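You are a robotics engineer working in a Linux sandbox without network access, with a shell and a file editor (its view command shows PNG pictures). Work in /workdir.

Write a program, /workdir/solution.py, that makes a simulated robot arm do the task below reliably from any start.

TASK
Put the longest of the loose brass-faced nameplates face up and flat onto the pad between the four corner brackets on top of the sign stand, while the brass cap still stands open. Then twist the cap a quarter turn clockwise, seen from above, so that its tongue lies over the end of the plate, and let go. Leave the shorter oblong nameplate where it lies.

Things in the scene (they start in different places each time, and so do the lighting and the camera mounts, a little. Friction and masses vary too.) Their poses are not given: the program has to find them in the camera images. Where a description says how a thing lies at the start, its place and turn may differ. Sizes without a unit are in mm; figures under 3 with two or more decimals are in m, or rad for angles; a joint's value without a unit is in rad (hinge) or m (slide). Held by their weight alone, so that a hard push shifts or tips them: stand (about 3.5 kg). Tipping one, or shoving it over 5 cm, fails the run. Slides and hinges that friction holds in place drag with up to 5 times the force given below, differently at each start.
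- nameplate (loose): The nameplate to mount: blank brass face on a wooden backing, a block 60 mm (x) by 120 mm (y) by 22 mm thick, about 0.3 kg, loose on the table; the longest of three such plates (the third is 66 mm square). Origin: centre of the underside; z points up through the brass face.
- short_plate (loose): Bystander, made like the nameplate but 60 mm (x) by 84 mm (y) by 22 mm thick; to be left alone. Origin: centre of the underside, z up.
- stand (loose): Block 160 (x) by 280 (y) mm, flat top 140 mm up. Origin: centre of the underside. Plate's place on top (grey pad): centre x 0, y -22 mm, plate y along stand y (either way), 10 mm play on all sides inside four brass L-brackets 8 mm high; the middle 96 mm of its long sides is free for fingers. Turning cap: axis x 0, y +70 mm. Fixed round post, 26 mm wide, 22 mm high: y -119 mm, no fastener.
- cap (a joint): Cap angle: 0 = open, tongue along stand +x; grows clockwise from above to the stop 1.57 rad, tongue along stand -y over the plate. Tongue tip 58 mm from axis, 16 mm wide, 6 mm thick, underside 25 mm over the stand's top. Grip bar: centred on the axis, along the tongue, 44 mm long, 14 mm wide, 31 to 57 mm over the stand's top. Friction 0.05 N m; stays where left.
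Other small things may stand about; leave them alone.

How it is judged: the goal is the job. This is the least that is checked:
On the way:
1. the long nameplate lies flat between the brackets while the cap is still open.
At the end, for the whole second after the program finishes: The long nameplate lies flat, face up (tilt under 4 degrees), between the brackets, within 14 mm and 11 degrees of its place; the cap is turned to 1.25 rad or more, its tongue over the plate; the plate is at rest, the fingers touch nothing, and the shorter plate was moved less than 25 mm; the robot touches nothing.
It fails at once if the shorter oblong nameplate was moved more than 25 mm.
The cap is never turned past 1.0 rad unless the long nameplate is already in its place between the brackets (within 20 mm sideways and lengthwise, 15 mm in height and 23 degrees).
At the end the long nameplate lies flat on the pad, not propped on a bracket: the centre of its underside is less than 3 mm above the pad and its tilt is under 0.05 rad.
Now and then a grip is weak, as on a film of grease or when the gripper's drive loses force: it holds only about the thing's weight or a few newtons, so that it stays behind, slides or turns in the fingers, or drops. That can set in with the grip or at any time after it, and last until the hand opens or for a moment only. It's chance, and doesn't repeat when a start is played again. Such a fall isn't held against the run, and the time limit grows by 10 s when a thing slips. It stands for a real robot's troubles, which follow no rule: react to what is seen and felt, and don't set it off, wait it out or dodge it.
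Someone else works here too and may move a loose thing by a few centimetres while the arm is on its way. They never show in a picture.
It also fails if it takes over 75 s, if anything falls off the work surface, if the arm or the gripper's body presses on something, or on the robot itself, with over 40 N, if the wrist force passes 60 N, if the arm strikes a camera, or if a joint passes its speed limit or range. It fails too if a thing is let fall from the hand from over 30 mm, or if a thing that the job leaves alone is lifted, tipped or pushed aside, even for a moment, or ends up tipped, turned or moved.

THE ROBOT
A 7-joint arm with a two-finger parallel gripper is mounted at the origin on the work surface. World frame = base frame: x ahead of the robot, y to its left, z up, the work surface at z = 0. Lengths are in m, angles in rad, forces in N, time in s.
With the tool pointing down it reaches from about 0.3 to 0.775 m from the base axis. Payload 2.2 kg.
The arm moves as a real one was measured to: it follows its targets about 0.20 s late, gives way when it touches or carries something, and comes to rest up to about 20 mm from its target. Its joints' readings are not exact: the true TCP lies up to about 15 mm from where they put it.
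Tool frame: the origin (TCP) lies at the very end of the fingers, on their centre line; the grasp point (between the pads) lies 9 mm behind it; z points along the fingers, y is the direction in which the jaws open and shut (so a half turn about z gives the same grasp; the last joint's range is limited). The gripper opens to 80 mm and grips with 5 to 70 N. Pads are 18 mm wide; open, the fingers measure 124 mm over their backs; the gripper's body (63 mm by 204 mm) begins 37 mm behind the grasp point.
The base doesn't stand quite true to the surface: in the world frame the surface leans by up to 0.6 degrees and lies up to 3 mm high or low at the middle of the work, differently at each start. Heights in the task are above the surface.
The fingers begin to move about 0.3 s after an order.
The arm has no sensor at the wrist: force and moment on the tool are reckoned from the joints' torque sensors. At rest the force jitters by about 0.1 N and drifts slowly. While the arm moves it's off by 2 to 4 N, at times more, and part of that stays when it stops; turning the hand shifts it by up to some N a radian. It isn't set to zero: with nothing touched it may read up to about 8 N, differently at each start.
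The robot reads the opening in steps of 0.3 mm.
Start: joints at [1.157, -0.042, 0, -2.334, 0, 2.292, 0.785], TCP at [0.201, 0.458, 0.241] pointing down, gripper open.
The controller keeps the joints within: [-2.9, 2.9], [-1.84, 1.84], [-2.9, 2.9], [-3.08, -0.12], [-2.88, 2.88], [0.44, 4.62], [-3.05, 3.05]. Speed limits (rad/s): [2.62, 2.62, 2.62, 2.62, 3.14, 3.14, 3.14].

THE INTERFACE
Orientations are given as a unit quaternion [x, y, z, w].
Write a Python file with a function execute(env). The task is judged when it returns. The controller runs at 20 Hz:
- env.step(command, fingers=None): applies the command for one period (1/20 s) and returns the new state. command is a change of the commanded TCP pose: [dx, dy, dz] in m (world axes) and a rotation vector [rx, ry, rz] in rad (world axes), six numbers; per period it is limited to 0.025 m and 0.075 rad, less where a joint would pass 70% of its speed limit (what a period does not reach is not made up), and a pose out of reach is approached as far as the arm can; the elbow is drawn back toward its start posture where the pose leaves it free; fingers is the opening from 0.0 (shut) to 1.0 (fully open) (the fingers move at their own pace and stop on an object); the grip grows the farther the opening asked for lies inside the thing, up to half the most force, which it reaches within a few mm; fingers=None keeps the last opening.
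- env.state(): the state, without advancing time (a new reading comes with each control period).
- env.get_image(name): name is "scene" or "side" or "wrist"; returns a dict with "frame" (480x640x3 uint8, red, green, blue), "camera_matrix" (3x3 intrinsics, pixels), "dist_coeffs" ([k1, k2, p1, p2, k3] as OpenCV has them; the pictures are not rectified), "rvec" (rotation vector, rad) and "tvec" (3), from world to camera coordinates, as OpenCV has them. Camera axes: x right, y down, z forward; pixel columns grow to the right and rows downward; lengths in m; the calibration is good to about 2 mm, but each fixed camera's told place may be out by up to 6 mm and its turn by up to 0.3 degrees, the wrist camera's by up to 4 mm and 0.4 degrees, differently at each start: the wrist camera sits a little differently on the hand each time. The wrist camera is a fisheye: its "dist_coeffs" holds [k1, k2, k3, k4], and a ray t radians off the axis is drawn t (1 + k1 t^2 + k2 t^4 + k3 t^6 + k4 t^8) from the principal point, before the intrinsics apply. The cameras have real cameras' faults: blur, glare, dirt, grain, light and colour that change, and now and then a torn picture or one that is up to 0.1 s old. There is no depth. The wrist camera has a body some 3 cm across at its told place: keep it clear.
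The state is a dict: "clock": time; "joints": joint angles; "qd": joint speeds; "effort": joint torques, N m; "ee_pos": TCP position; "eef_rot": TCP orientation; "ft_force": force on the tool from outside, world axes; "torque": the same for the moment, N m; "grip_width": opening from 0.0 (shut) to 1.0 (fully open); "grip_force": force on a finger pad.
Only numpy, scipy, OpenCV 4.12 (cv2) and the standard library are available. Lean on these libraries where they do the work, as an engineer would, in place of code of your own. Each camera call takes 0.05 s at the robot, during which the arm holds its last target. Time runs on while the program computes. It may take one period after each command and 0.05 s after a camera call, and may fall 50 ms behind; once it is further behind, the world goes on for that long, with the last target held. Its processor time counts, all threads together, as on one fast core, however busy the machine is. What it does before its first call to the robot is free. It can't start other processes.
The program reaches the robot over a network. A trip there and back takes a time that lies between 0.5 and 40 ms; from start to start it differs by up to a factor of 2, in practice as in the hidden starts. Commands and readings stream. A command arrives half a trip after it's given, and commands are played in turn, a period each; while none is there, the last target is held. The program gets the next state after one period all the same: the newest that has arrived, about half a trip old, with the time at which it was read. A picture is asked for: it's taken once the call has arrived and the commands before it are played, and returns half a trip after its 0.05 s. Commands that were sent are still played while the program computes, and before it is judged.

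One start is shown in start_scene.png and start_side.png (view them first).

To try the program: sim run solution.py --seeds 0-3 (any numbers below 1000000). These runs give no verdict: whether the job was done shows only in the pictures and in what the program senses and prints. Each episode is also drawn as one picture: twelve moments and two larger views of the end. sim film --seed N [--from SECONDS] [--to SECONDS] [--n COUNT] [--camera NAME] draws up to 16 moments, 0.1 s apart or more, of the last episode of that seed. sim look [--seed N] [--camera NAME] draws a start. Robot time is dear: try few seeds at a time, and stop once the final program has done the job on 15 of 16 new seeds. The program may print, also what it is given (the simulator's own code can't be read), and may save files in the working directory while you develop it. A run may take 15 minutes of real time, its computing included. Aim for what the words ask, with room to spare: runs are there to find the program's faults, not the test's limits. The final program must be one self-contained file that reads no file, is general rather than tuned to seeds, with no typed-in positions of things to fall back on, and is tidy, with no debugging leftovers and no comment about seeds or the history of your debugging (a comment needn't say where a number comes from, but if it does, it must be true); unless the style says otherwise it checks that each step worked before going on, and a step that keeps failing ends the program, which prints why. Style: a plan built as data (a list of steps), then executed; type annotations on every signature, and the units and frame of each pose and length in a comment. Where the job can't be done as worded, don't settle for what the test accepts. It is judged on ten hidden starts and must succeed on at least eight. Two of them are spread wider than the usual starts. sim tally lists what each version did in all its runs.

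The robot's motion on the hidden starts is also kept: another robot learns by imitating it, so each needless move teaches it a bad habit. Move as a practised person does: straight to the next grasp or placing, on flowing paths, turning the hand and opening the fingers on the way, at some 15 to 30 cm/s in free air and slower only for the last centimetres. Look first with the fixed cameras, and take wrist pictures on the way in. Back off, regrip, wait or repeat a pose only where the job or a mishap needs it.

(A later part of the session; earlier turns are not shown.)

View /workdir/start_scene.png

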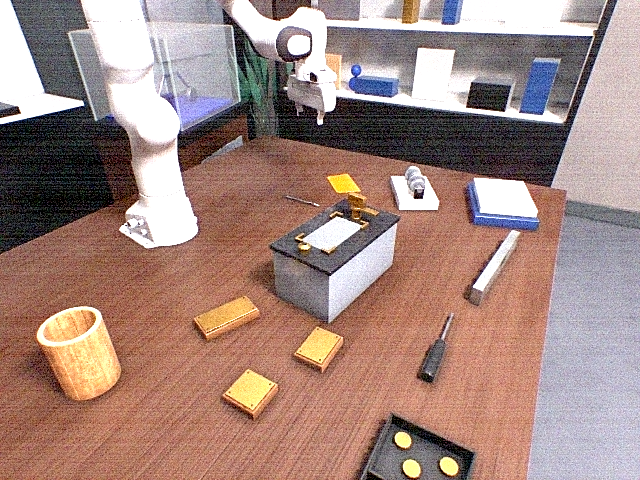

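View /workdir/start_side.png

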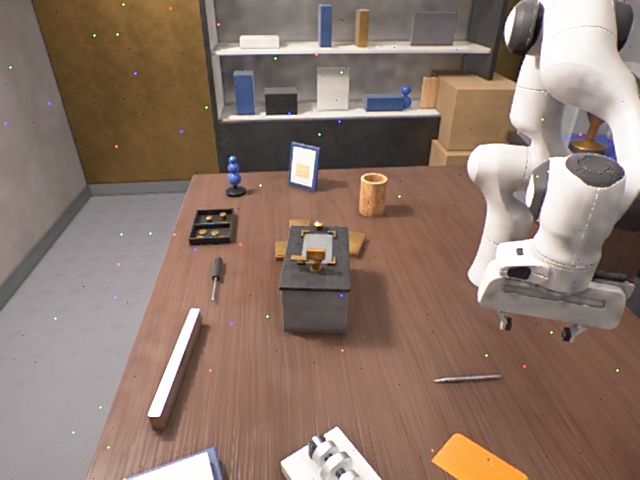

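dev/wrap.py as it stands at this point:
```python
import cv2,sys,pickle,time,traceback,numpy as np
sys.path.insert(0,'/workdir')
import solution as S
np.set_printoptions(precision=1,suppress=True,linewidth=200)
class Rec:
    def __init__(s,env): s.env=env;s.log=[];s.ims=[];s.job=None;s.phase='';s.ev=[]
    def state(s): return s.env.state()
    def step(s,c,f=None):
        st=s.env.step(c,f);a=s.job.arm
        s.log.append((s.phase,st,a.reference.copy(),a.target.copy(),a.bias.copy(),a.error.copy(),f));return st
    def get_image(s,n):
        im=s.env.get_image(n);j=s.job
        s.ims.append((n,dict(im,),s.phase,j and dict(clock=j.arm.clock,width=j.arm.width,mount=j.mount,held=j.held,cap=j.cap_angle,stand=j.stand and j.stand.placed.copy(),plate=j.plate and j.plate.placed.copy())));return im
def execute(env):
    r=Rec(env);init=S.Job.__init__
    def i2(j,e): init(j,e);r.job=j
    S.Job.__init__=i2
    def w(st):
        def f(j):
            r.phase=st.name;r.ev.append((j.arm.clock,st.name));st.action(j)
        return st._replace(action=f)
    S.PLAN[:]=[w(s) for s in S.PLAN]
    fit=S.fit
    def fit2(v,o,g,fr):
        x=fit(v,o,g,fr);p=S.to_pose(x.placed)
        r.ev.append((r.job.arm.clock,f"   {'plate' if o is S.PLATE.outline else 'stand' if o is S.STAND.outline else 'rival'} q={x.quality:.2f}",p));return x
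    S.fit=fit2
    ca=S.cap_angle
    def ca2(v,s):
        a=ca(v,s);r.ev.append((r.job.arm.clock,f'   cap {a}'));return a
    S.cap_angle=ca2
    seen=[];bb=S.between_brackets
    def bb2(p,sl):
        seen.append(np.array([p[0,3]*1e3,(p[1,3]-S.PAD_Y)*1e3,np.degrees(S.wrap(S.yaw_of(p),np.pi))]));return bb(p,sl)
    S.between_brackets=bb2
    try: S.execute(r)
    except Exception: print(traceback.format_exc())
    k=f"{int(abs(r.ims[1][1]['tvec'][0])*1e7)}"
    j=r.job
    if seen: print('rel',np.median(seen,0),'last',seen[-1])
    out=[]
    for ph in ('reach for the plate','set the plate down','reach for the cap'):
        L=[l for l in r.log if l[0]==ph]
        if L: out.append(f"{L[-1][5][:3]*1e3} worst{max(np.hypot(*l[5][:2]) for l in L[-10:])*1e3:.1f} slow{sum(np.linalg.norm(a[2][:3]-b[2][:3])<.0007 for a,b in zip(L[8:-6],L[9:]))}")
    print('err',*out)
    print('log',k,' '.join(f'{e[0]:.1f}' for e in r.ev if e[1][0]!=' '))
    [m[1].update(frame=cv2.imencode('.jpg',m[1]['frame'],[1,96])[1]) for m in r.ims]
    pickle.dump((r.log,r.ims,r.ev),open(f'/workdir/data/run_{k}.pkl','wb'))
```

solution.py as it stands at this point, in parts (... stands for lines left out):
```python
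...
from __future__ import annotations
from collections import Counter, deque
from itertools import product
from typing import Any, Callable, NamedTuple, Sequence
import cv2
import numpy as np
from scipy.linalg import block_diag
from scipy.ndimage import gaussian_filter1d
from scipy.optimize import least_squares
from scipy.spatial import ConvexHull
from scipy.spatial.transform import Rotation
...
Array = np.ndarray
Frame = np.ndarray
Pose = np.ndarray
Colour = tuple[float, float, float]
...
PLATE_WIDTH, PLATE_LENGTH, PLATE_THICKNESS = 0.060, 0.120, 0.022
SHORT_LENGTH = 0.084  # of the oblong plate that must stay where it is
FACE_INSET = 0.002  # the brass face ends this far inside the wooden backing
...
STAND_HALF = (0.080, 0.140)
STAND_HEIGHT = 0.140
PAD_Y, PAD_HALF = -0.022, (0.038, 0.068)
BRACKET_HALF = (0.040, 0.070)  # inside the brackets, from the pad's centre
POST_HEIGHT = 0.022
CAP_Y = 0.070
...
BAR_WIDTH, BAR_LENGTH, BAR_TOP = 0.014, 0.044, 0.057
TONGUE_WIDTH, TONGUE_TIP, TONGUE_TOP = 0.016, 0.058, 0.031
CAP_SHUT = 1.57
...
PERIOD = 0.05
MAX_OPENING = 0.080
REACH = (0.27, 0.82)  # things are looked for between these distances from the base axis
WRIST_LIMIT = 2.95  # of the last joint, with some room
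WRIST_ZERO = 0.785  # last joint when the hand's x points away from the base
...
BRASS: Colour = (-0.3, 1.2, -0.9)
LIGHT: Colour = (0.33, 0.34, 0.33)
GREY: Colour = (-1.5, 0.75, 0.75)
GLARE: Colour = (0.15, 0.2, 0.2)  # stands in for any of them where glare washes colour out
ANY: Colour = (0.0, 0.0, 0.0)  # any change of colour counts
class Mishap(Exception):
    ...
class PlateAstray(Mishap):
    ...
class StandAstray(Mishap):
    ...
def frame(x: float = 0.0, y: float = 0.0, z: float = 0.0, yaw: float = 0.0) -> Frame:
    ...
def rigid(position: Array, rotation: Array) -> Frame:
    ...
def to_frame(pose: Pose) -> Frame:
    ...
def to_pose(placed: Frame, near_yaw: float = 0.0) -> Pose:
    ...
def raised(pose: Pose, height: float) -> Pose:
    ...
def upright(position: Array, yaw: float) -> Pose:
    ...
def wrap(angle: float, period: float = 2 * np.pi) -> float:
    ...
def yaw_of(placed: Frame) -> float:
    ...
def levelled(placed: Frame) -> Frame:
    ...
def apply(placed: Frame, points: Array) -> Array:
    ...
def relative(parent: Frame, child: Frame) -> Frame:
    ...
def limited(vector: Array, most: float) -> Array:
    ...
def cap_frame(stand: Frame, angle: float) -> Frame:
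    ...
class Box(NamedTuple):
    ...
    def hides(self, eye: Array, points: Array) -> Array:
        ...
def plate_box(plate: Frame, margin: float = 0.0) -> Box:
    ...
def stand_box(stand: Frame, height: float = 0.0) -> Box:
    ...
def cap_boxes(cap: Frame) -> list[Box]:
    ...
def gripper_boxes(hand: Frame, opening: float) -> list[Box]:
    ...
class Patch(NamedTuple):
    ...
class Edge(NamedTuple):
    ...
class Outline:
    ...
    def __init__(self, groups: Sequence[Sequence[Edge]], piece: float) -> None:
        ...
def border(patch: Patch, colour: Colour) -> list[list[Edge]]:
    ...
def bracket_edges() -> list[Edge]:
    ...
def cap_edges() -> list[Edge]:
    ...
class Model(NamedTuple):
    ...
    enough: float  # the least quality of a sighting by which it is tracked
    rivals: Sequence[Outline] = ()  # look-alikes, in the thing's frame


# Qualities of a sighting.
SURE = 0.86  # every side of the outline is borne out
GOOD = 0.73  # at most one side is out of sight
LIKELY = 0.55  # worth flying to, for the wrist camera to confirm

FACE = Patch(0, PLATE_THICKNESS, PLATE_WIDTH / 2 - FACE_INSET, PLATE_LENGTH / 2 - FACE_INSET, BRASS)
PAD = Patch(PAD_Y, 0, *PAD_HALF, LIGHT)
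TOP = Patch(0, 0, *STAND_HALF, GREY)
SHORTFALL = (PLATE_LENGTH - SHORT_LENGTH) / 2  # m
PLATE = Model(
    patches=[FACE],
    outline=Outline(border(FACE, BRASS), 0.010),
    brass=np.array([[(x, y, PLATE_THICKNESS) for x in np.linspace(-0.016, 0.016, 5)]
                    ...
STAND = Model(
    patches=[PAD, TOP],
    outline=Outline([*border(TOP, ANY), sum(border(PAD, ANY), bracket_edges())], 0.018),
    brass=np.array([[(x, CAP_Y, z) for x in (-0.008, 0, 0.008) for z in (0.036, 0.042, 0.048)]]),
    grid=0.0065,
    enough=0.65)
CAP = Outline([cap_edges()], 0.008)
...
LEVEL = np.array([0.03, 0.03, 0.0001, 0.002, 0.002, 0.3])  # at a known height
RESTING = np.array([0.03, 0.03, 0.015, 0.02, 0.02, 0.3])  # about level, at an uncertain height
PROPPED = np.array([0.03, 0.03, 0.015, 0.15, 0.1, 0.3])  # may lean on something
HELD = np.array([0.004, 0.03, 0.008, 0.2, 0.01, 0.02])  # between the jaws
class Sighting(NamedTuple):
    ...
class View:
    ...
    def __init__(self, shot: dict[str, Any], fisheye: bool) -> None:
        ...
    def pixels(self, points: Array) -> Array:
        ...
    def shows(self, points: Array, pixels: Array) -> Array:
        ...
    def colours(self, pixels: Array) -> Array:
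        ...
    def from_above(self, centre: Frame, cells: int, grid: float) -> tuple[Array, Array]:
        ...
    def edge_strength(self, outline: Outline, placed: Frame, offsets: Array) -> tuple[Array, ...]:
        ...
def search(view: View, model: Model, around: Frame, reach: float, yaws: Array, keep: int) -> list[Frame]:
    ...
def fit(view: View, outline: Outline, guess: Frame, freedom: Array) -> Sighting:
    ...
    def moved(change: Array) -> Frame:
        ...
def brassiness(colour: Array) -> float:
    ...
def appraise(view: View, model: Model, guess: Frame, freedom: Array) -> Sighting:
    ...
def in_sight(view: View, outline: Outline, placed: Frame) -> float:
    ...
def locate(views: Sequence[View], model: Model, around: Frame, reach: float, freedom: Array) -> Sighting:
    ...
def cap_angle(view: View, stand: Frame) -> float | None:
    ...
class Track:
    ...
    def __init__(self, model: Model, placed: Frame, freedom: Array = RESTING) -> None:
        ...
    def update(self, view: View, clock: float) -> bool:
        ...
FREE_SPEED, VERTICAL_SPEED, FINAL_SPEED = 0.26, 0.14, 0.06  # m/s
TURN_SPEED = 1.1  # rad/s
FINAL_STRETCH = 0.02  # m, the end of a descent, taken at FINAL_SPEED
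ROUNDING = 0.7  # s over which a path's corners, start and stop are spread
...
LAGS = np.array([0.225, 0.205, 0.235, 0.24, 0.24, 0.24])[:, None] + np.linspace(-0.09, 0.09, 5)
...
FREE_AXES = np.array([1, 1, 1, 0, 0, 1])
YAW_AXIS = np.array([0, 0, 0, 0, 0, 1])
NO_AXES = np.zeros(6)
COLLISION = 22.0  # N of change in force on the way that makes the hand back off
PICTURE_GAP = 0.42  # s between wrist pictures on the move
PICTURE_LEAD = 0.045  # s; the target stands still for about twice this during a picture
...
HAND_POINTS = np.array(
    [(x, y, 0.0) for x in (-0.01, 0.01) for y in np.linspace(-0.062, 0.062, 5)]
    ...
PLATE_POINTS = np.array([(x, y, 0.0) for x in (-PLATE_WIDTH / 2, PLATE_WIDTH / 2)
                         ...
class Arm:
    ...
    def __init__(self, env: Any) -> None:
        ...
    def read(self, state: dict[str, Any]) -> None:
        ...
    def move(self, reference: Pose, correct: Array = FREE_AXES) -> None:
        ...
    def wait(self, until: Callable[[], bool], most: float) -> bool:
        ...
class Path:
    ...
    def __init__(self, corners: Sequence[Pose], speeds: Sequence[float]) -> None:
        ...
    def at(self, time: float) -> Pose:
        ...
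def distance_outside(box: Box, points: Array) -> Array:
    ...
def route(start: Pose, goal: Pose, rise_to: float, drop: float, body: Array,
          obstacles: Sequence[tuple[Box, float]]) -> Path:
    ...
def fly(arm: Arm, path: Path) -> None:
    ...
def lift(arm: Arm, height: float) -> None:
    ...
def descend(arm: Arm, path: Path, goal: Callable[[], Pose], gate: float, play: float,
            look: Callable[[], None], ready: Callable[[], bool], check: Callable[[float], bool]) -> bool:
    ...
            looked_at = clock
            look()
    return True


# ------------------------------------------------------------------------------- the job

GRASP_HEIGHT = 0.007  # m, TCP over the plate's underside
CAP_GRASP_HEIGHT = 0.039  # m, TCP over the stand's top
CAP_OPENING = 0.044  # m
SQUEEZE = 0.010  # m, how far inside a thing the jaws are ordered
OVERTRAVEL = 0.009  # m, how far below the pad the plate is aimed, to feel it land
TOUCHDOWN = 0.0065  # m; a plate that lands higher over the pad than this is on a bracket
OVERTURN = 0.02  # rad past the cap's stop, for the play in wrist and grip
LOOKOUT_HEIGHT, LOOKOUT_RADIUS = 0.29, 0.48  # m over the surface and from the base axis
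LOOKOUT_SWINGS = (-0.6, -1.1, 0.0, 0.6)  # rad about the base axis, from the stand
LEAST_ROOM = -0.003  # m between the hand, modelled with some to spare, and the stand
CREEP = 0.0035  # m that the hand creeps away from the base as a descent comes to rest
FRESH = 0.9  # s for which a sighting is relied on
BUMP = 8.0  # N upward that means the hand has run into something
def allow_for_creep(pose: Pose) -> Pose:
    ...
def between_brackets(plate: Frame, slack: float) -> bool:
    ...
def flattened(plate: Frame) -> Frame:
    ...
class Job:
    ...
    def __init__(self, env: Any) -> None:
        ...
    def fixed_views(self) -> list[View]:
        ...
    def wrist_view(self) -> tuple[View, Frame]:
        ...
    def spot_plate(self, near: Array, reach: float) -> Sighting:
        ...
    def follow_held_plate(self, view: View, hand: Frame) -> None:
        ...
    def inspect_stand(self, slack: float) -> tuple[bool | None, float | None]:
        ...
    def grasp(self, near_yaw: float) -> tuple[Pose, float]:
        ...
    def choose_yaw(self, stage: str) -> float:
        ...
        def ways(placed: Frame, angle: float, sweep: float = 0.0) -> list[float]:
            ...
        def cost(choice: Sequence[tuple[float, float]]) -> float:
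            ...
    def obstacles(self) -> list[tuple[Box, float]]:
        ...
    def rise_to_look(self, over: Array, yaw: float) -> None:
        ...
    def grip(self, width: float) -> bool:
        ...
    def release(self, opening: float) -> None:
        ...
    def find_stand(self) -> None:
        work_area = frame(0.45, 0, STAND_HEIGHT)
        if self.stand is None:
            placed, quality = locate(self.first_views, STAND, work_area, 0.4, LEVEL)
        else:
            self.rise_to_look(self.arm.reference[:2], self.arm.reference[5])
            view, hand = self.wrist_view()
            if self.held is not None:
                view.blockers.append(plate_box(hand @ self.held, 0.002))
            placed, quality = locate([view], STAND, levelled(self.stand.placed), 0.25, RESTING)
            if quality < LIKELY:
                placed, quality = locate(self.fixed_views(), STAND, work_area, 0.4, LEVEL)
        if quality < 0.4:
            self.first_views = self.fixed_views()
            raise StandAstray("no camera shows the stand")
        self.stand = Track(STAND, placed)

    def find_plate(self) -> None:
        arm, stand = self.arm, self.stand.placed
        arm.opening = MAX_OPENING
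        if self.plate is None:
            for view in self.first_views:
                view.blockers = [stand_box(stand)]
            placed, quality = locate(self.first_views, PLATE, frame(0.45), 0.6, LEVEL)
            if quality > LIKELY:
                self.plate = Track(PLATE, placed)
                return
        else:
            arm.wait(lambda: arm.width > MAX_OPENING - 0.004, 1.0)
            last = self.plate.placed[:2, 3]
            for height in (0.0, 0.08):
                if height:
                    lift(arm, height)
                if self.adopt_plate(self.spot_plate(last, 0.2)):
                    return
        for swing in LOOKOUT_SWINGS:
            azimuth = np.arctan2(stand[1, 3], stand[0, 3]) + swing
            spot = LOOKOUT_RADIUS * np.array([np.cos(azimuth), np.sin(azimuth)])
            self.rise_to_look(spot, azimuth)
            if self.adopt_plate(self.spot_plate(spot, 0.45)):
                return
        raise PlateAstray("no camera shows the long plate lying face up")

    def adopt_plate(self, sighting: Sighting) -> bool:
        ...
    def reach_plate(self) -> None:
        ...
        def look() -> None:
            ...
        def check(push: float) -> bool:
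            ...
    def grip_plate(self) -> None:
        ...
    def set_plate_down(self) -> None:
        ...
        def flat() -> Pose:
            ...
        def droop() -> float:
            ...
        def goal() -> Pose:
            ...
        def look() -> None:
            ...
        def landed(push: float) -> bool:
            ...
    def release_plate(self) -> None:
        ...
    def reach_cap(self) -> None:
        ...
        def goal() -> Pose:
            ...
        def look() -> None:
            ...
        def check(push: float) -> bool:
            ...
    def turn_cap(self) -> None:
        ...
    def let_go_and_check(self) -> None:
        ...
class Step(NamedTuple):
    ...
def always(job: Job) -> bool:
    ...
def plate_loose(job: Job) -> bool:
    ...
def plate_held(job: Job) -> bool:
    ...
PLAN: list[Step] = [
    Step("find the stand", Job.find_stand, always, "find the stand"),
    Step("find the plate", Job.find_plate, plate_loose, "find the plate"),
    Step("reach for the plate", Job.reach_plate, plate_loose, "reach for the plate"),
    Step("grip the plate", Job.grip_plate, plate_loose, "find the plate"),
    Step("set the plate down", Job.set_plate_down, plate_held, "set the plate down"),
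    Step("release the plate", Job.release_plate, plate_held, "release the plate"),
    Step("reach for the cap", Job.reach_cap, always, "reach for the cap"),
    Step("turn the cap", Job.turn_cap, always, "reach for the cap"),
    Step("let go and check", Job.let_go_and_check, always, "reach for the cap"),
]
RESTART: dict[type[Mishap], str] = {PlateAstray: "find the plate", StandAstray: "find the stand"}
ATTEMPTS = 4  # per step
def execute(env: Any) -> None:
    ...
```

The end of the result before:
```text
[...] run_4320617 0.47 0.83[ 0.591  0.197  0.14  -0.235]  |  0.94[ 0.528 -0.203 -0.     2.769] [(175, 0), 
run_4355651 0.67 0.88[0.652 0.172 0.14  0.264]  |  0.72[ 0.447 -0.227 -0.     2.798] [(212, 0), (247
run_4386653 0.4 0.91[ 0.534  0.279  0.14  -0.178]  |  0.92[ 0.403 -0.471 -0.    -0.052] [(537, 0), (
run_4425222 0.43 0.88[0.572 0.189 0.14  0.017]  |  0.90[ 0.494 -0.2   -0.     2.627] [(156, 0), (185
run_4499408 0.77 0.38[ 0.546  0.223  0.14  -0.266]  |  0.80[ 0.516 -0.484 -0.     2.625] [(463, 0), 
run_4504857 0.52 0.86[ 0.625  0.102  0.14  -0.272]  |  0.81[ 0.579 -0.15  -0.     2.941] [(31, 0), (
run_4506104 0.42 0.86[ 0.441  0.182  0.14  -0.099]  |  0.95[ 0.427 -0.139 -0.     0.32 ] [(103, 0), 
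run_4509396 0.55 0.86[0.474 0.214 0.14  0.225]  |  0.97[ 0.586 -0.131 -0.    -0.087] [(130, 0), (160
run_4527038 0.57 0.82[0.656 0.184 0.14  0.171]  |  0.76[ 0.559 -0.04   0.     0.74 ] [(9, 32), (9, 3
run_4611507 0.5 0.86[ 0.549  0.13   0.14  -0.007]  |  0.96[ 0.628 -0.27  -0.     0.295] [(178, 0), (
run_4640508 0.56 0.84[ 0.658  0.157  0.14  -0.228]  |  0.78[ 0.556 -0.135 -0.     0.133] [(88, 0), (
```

```bash
cd /workdir && python3 - <<'E'
s=open('solution.py').read()
def rep(a,b,n=1):
    global s
    assert s.count(a)==n,(a,s.count(a))
    s=s.replace(a,b)
def between(a,b,new):
    global s
    i=s.index(a);j=s.index(b,i);s=s[:i]+new+s[j:]
between('        work_area = frame(0.45, 0, STAND_HEIGHT)','    def find_plate','''        tops, here = WORK_AREA @ frame(z=STAND_HEIGHT), self.arm.reference
        placed, quality = Sighting(tops, 0.0) if self.stand else locate(self.first_views, STAND, tops, 0.4, LEVEL)
        if quality < FAINT:
            self.rise_to_look(here[:2] if self.stand else tops[:2, 3], here[5])
            view, hand = self.wrist_view()
            if self.held is not None:
                view.blockers.append(plate_box(hand @ self.held, 0.002))
            placed, quality = locate([view], STAND, tops, 0.4, RESTING)
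            if quality < LIKELY:
                placed, quality = locate(self.fixed_views(), STAND, tops, 0.4, LEVEL)
        if quality < FAINT:
            raise StandAstray("no camera shows the stand")
        self.stand = Track(STAND, placed)

''')
rep('PLATE, frame(0.45), 0.6','PLATE, WORK_AREA, 0.6')
rep('GRASP_HEIGHT = 0.007','WORK_AREA = frame(0.45)  # m, world: searches are centred on the surface ahead of the robot\nGRASP_HEIGHT = 0.007')
rep('''to confirm
''','''to confirm
FAINT = 0.35  # will do for a first idea of the stand, which has no look-alikes
''')
open('solution.py','w').write(s)
w=open('dev/wrap.py').read()
w=w.replace("""        st=s.env.step(c,f);a=s.job.arm
""","""        a=s.job.arm;n=sum(e[1]==s.phase for e in s.ev)
        if s.phase=='set the plate down' and n==1:
            if 'droptable' in F and a.pose[2]>.07: f=1.
            if 'dropstand' in F and np.hypot(*(a.hand-s.job.stand.placed@S.frame(0,S.PAD_Y))[:2,3])<.10: f=1.
        if s.phase=='turn the cap' and n==1 and 'cap' in F:
            if a.squeeze>15: s.t=getattr(s,'t',a.clock)
            if a.clock>getattr(s,'t',99)+.4: f=min(1,(a.width+.0005)/.08) if a.squeeze>2 else a.width/.08
        st=s.env.step(c,f)
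""").replace("class Rec:","F=open('/workdir/dev/fault.txt').read().split()\nclass Rec:").replace("    seen=[];bb","""    ac=S.allow_for_creep
    def ac2(p):
        first=r.phase=='set the plate down' and sum(e[1]==r.phase for e in r.ev)==1
        if first and 'prop' in F: r.job.bumped='blind' in F; return ac(p)+np.r_[r.job.stand.placed[:3,0]*.013,0,0,0]
        return ac(p)
    S.allow_for_creep=ac2
    lo=S.locate
    def lo2(v,m,*a):
        x=lo(v,m,*a)
        if v is r.job.first_views:
            if m is S.STAND and 'flip' in F: return x._replace(placed=x.placed@S.frame(yaw=np.pi))
            if m is S.STAND and 'nostand' in F or m is S.PLATE and 'noplate' in F: return x._replace(quality=0.)
        return x
    S.locate=lo2
    seen=[];bb""")
open('dev/wrap.py','w').write(w)
E
cat > dev/go.sh <<'E'
s=$1; shift; echo "$@" > /workdir/dev/fault.txt; echo "== $@"
sim run dev/wrap.py --seeds $s | grep -v "drawn\|printed\| run$" | sed 's/peaks (forces.*limit)://'
E
sh dev/go.sh 21 noplate nostand prop; sh dev/go.sh 25 prop blind cap; sh dev/go.sh 26 droptable flip
```

```text
== noplate nostand prop
seed 21: ran (30.1 s, 1.06 s of it while the program computed)
   {'wrist_N': 8.65, 'joint_speed': 0.49}
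    9.9 s, find the plate: no camera shows the long plate lying face up
    20.9 s, set the plate down: the plate came down on something beside the pad
    Done at 28.7 s: plate between the brackets, cap at 1.56 rad.
    rel [-8.3 -6.5  0.7] last [-8.5 -6.3  0.7]
    err [ 3.5 -0.8  1.3] worst5.3 slow0 [-10.   -3.6   5.7] worst10.6 slow5 [ 0.3  1.2 -0.2] worst1.3 slow3
    log 4499408 0.0 2.6 9.9 12.5 15.5 15.9 20.9 22.0 22.4 25.1 27.4
== prop blind cap
seed 25: ran (24.05 s, 0.18 s of it while the program computed)
   {'wrist_N': 12.36, 'joint_speed': 0.39}
    11.2 s, reach for the cap: the plate does not lie between the brackets
    Done at 22.6 s: plate between the brackets, cap at 1.45 rad.
    rel [-3.2 -2.5  0.4] last [-3.4 -3.   0.4]
    err [-0.1 -0.1 -2.1] worst3.5 slow6 [-5.9 -0.4  3.6] worst7.6 slow14 [ 4.2 -0.3  0.9] worst4.2 slow10
    log 4063891 0.0 0.0 0.0 5.0 5.3 9.5 9.9 11.2 11.2 13.3 13.7 15.4 15.8 19.1 21.4
== droptable flip
seed 26: ran (37.8 s, 0.55 s of it while the program computed)
   {'wrist_N': 13.14, 'joint_speed': 0.49}
    13.5 s, reach for the cap: could not line up over the cap
    18.1 s, reach for the cap: the plate is not seen between the brackets
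    23.1 s, reach for the plate: the long plate is not where it was seen
    Done at 36.3 s: plate between the brackets, cap at 1.57 rad.
    rel [ 3.5 -4.7 -0.9] last [ 3.9 -4.2 -0.6]
    err [-0.   1.3  0.2] worst2.3 slow12 [3.9 0.9 1.2] worst4.0 slow3 [-0.5  1.  -0.7] worst4.7 slow73
    log 4236645 0.0 0.0 0.0 5.0 5.3 9.0 9.0 13.5 14.4 18.1 18.8 23.1 23.9 26.2 26.5 29.7 30.1 32.8 35.1
```

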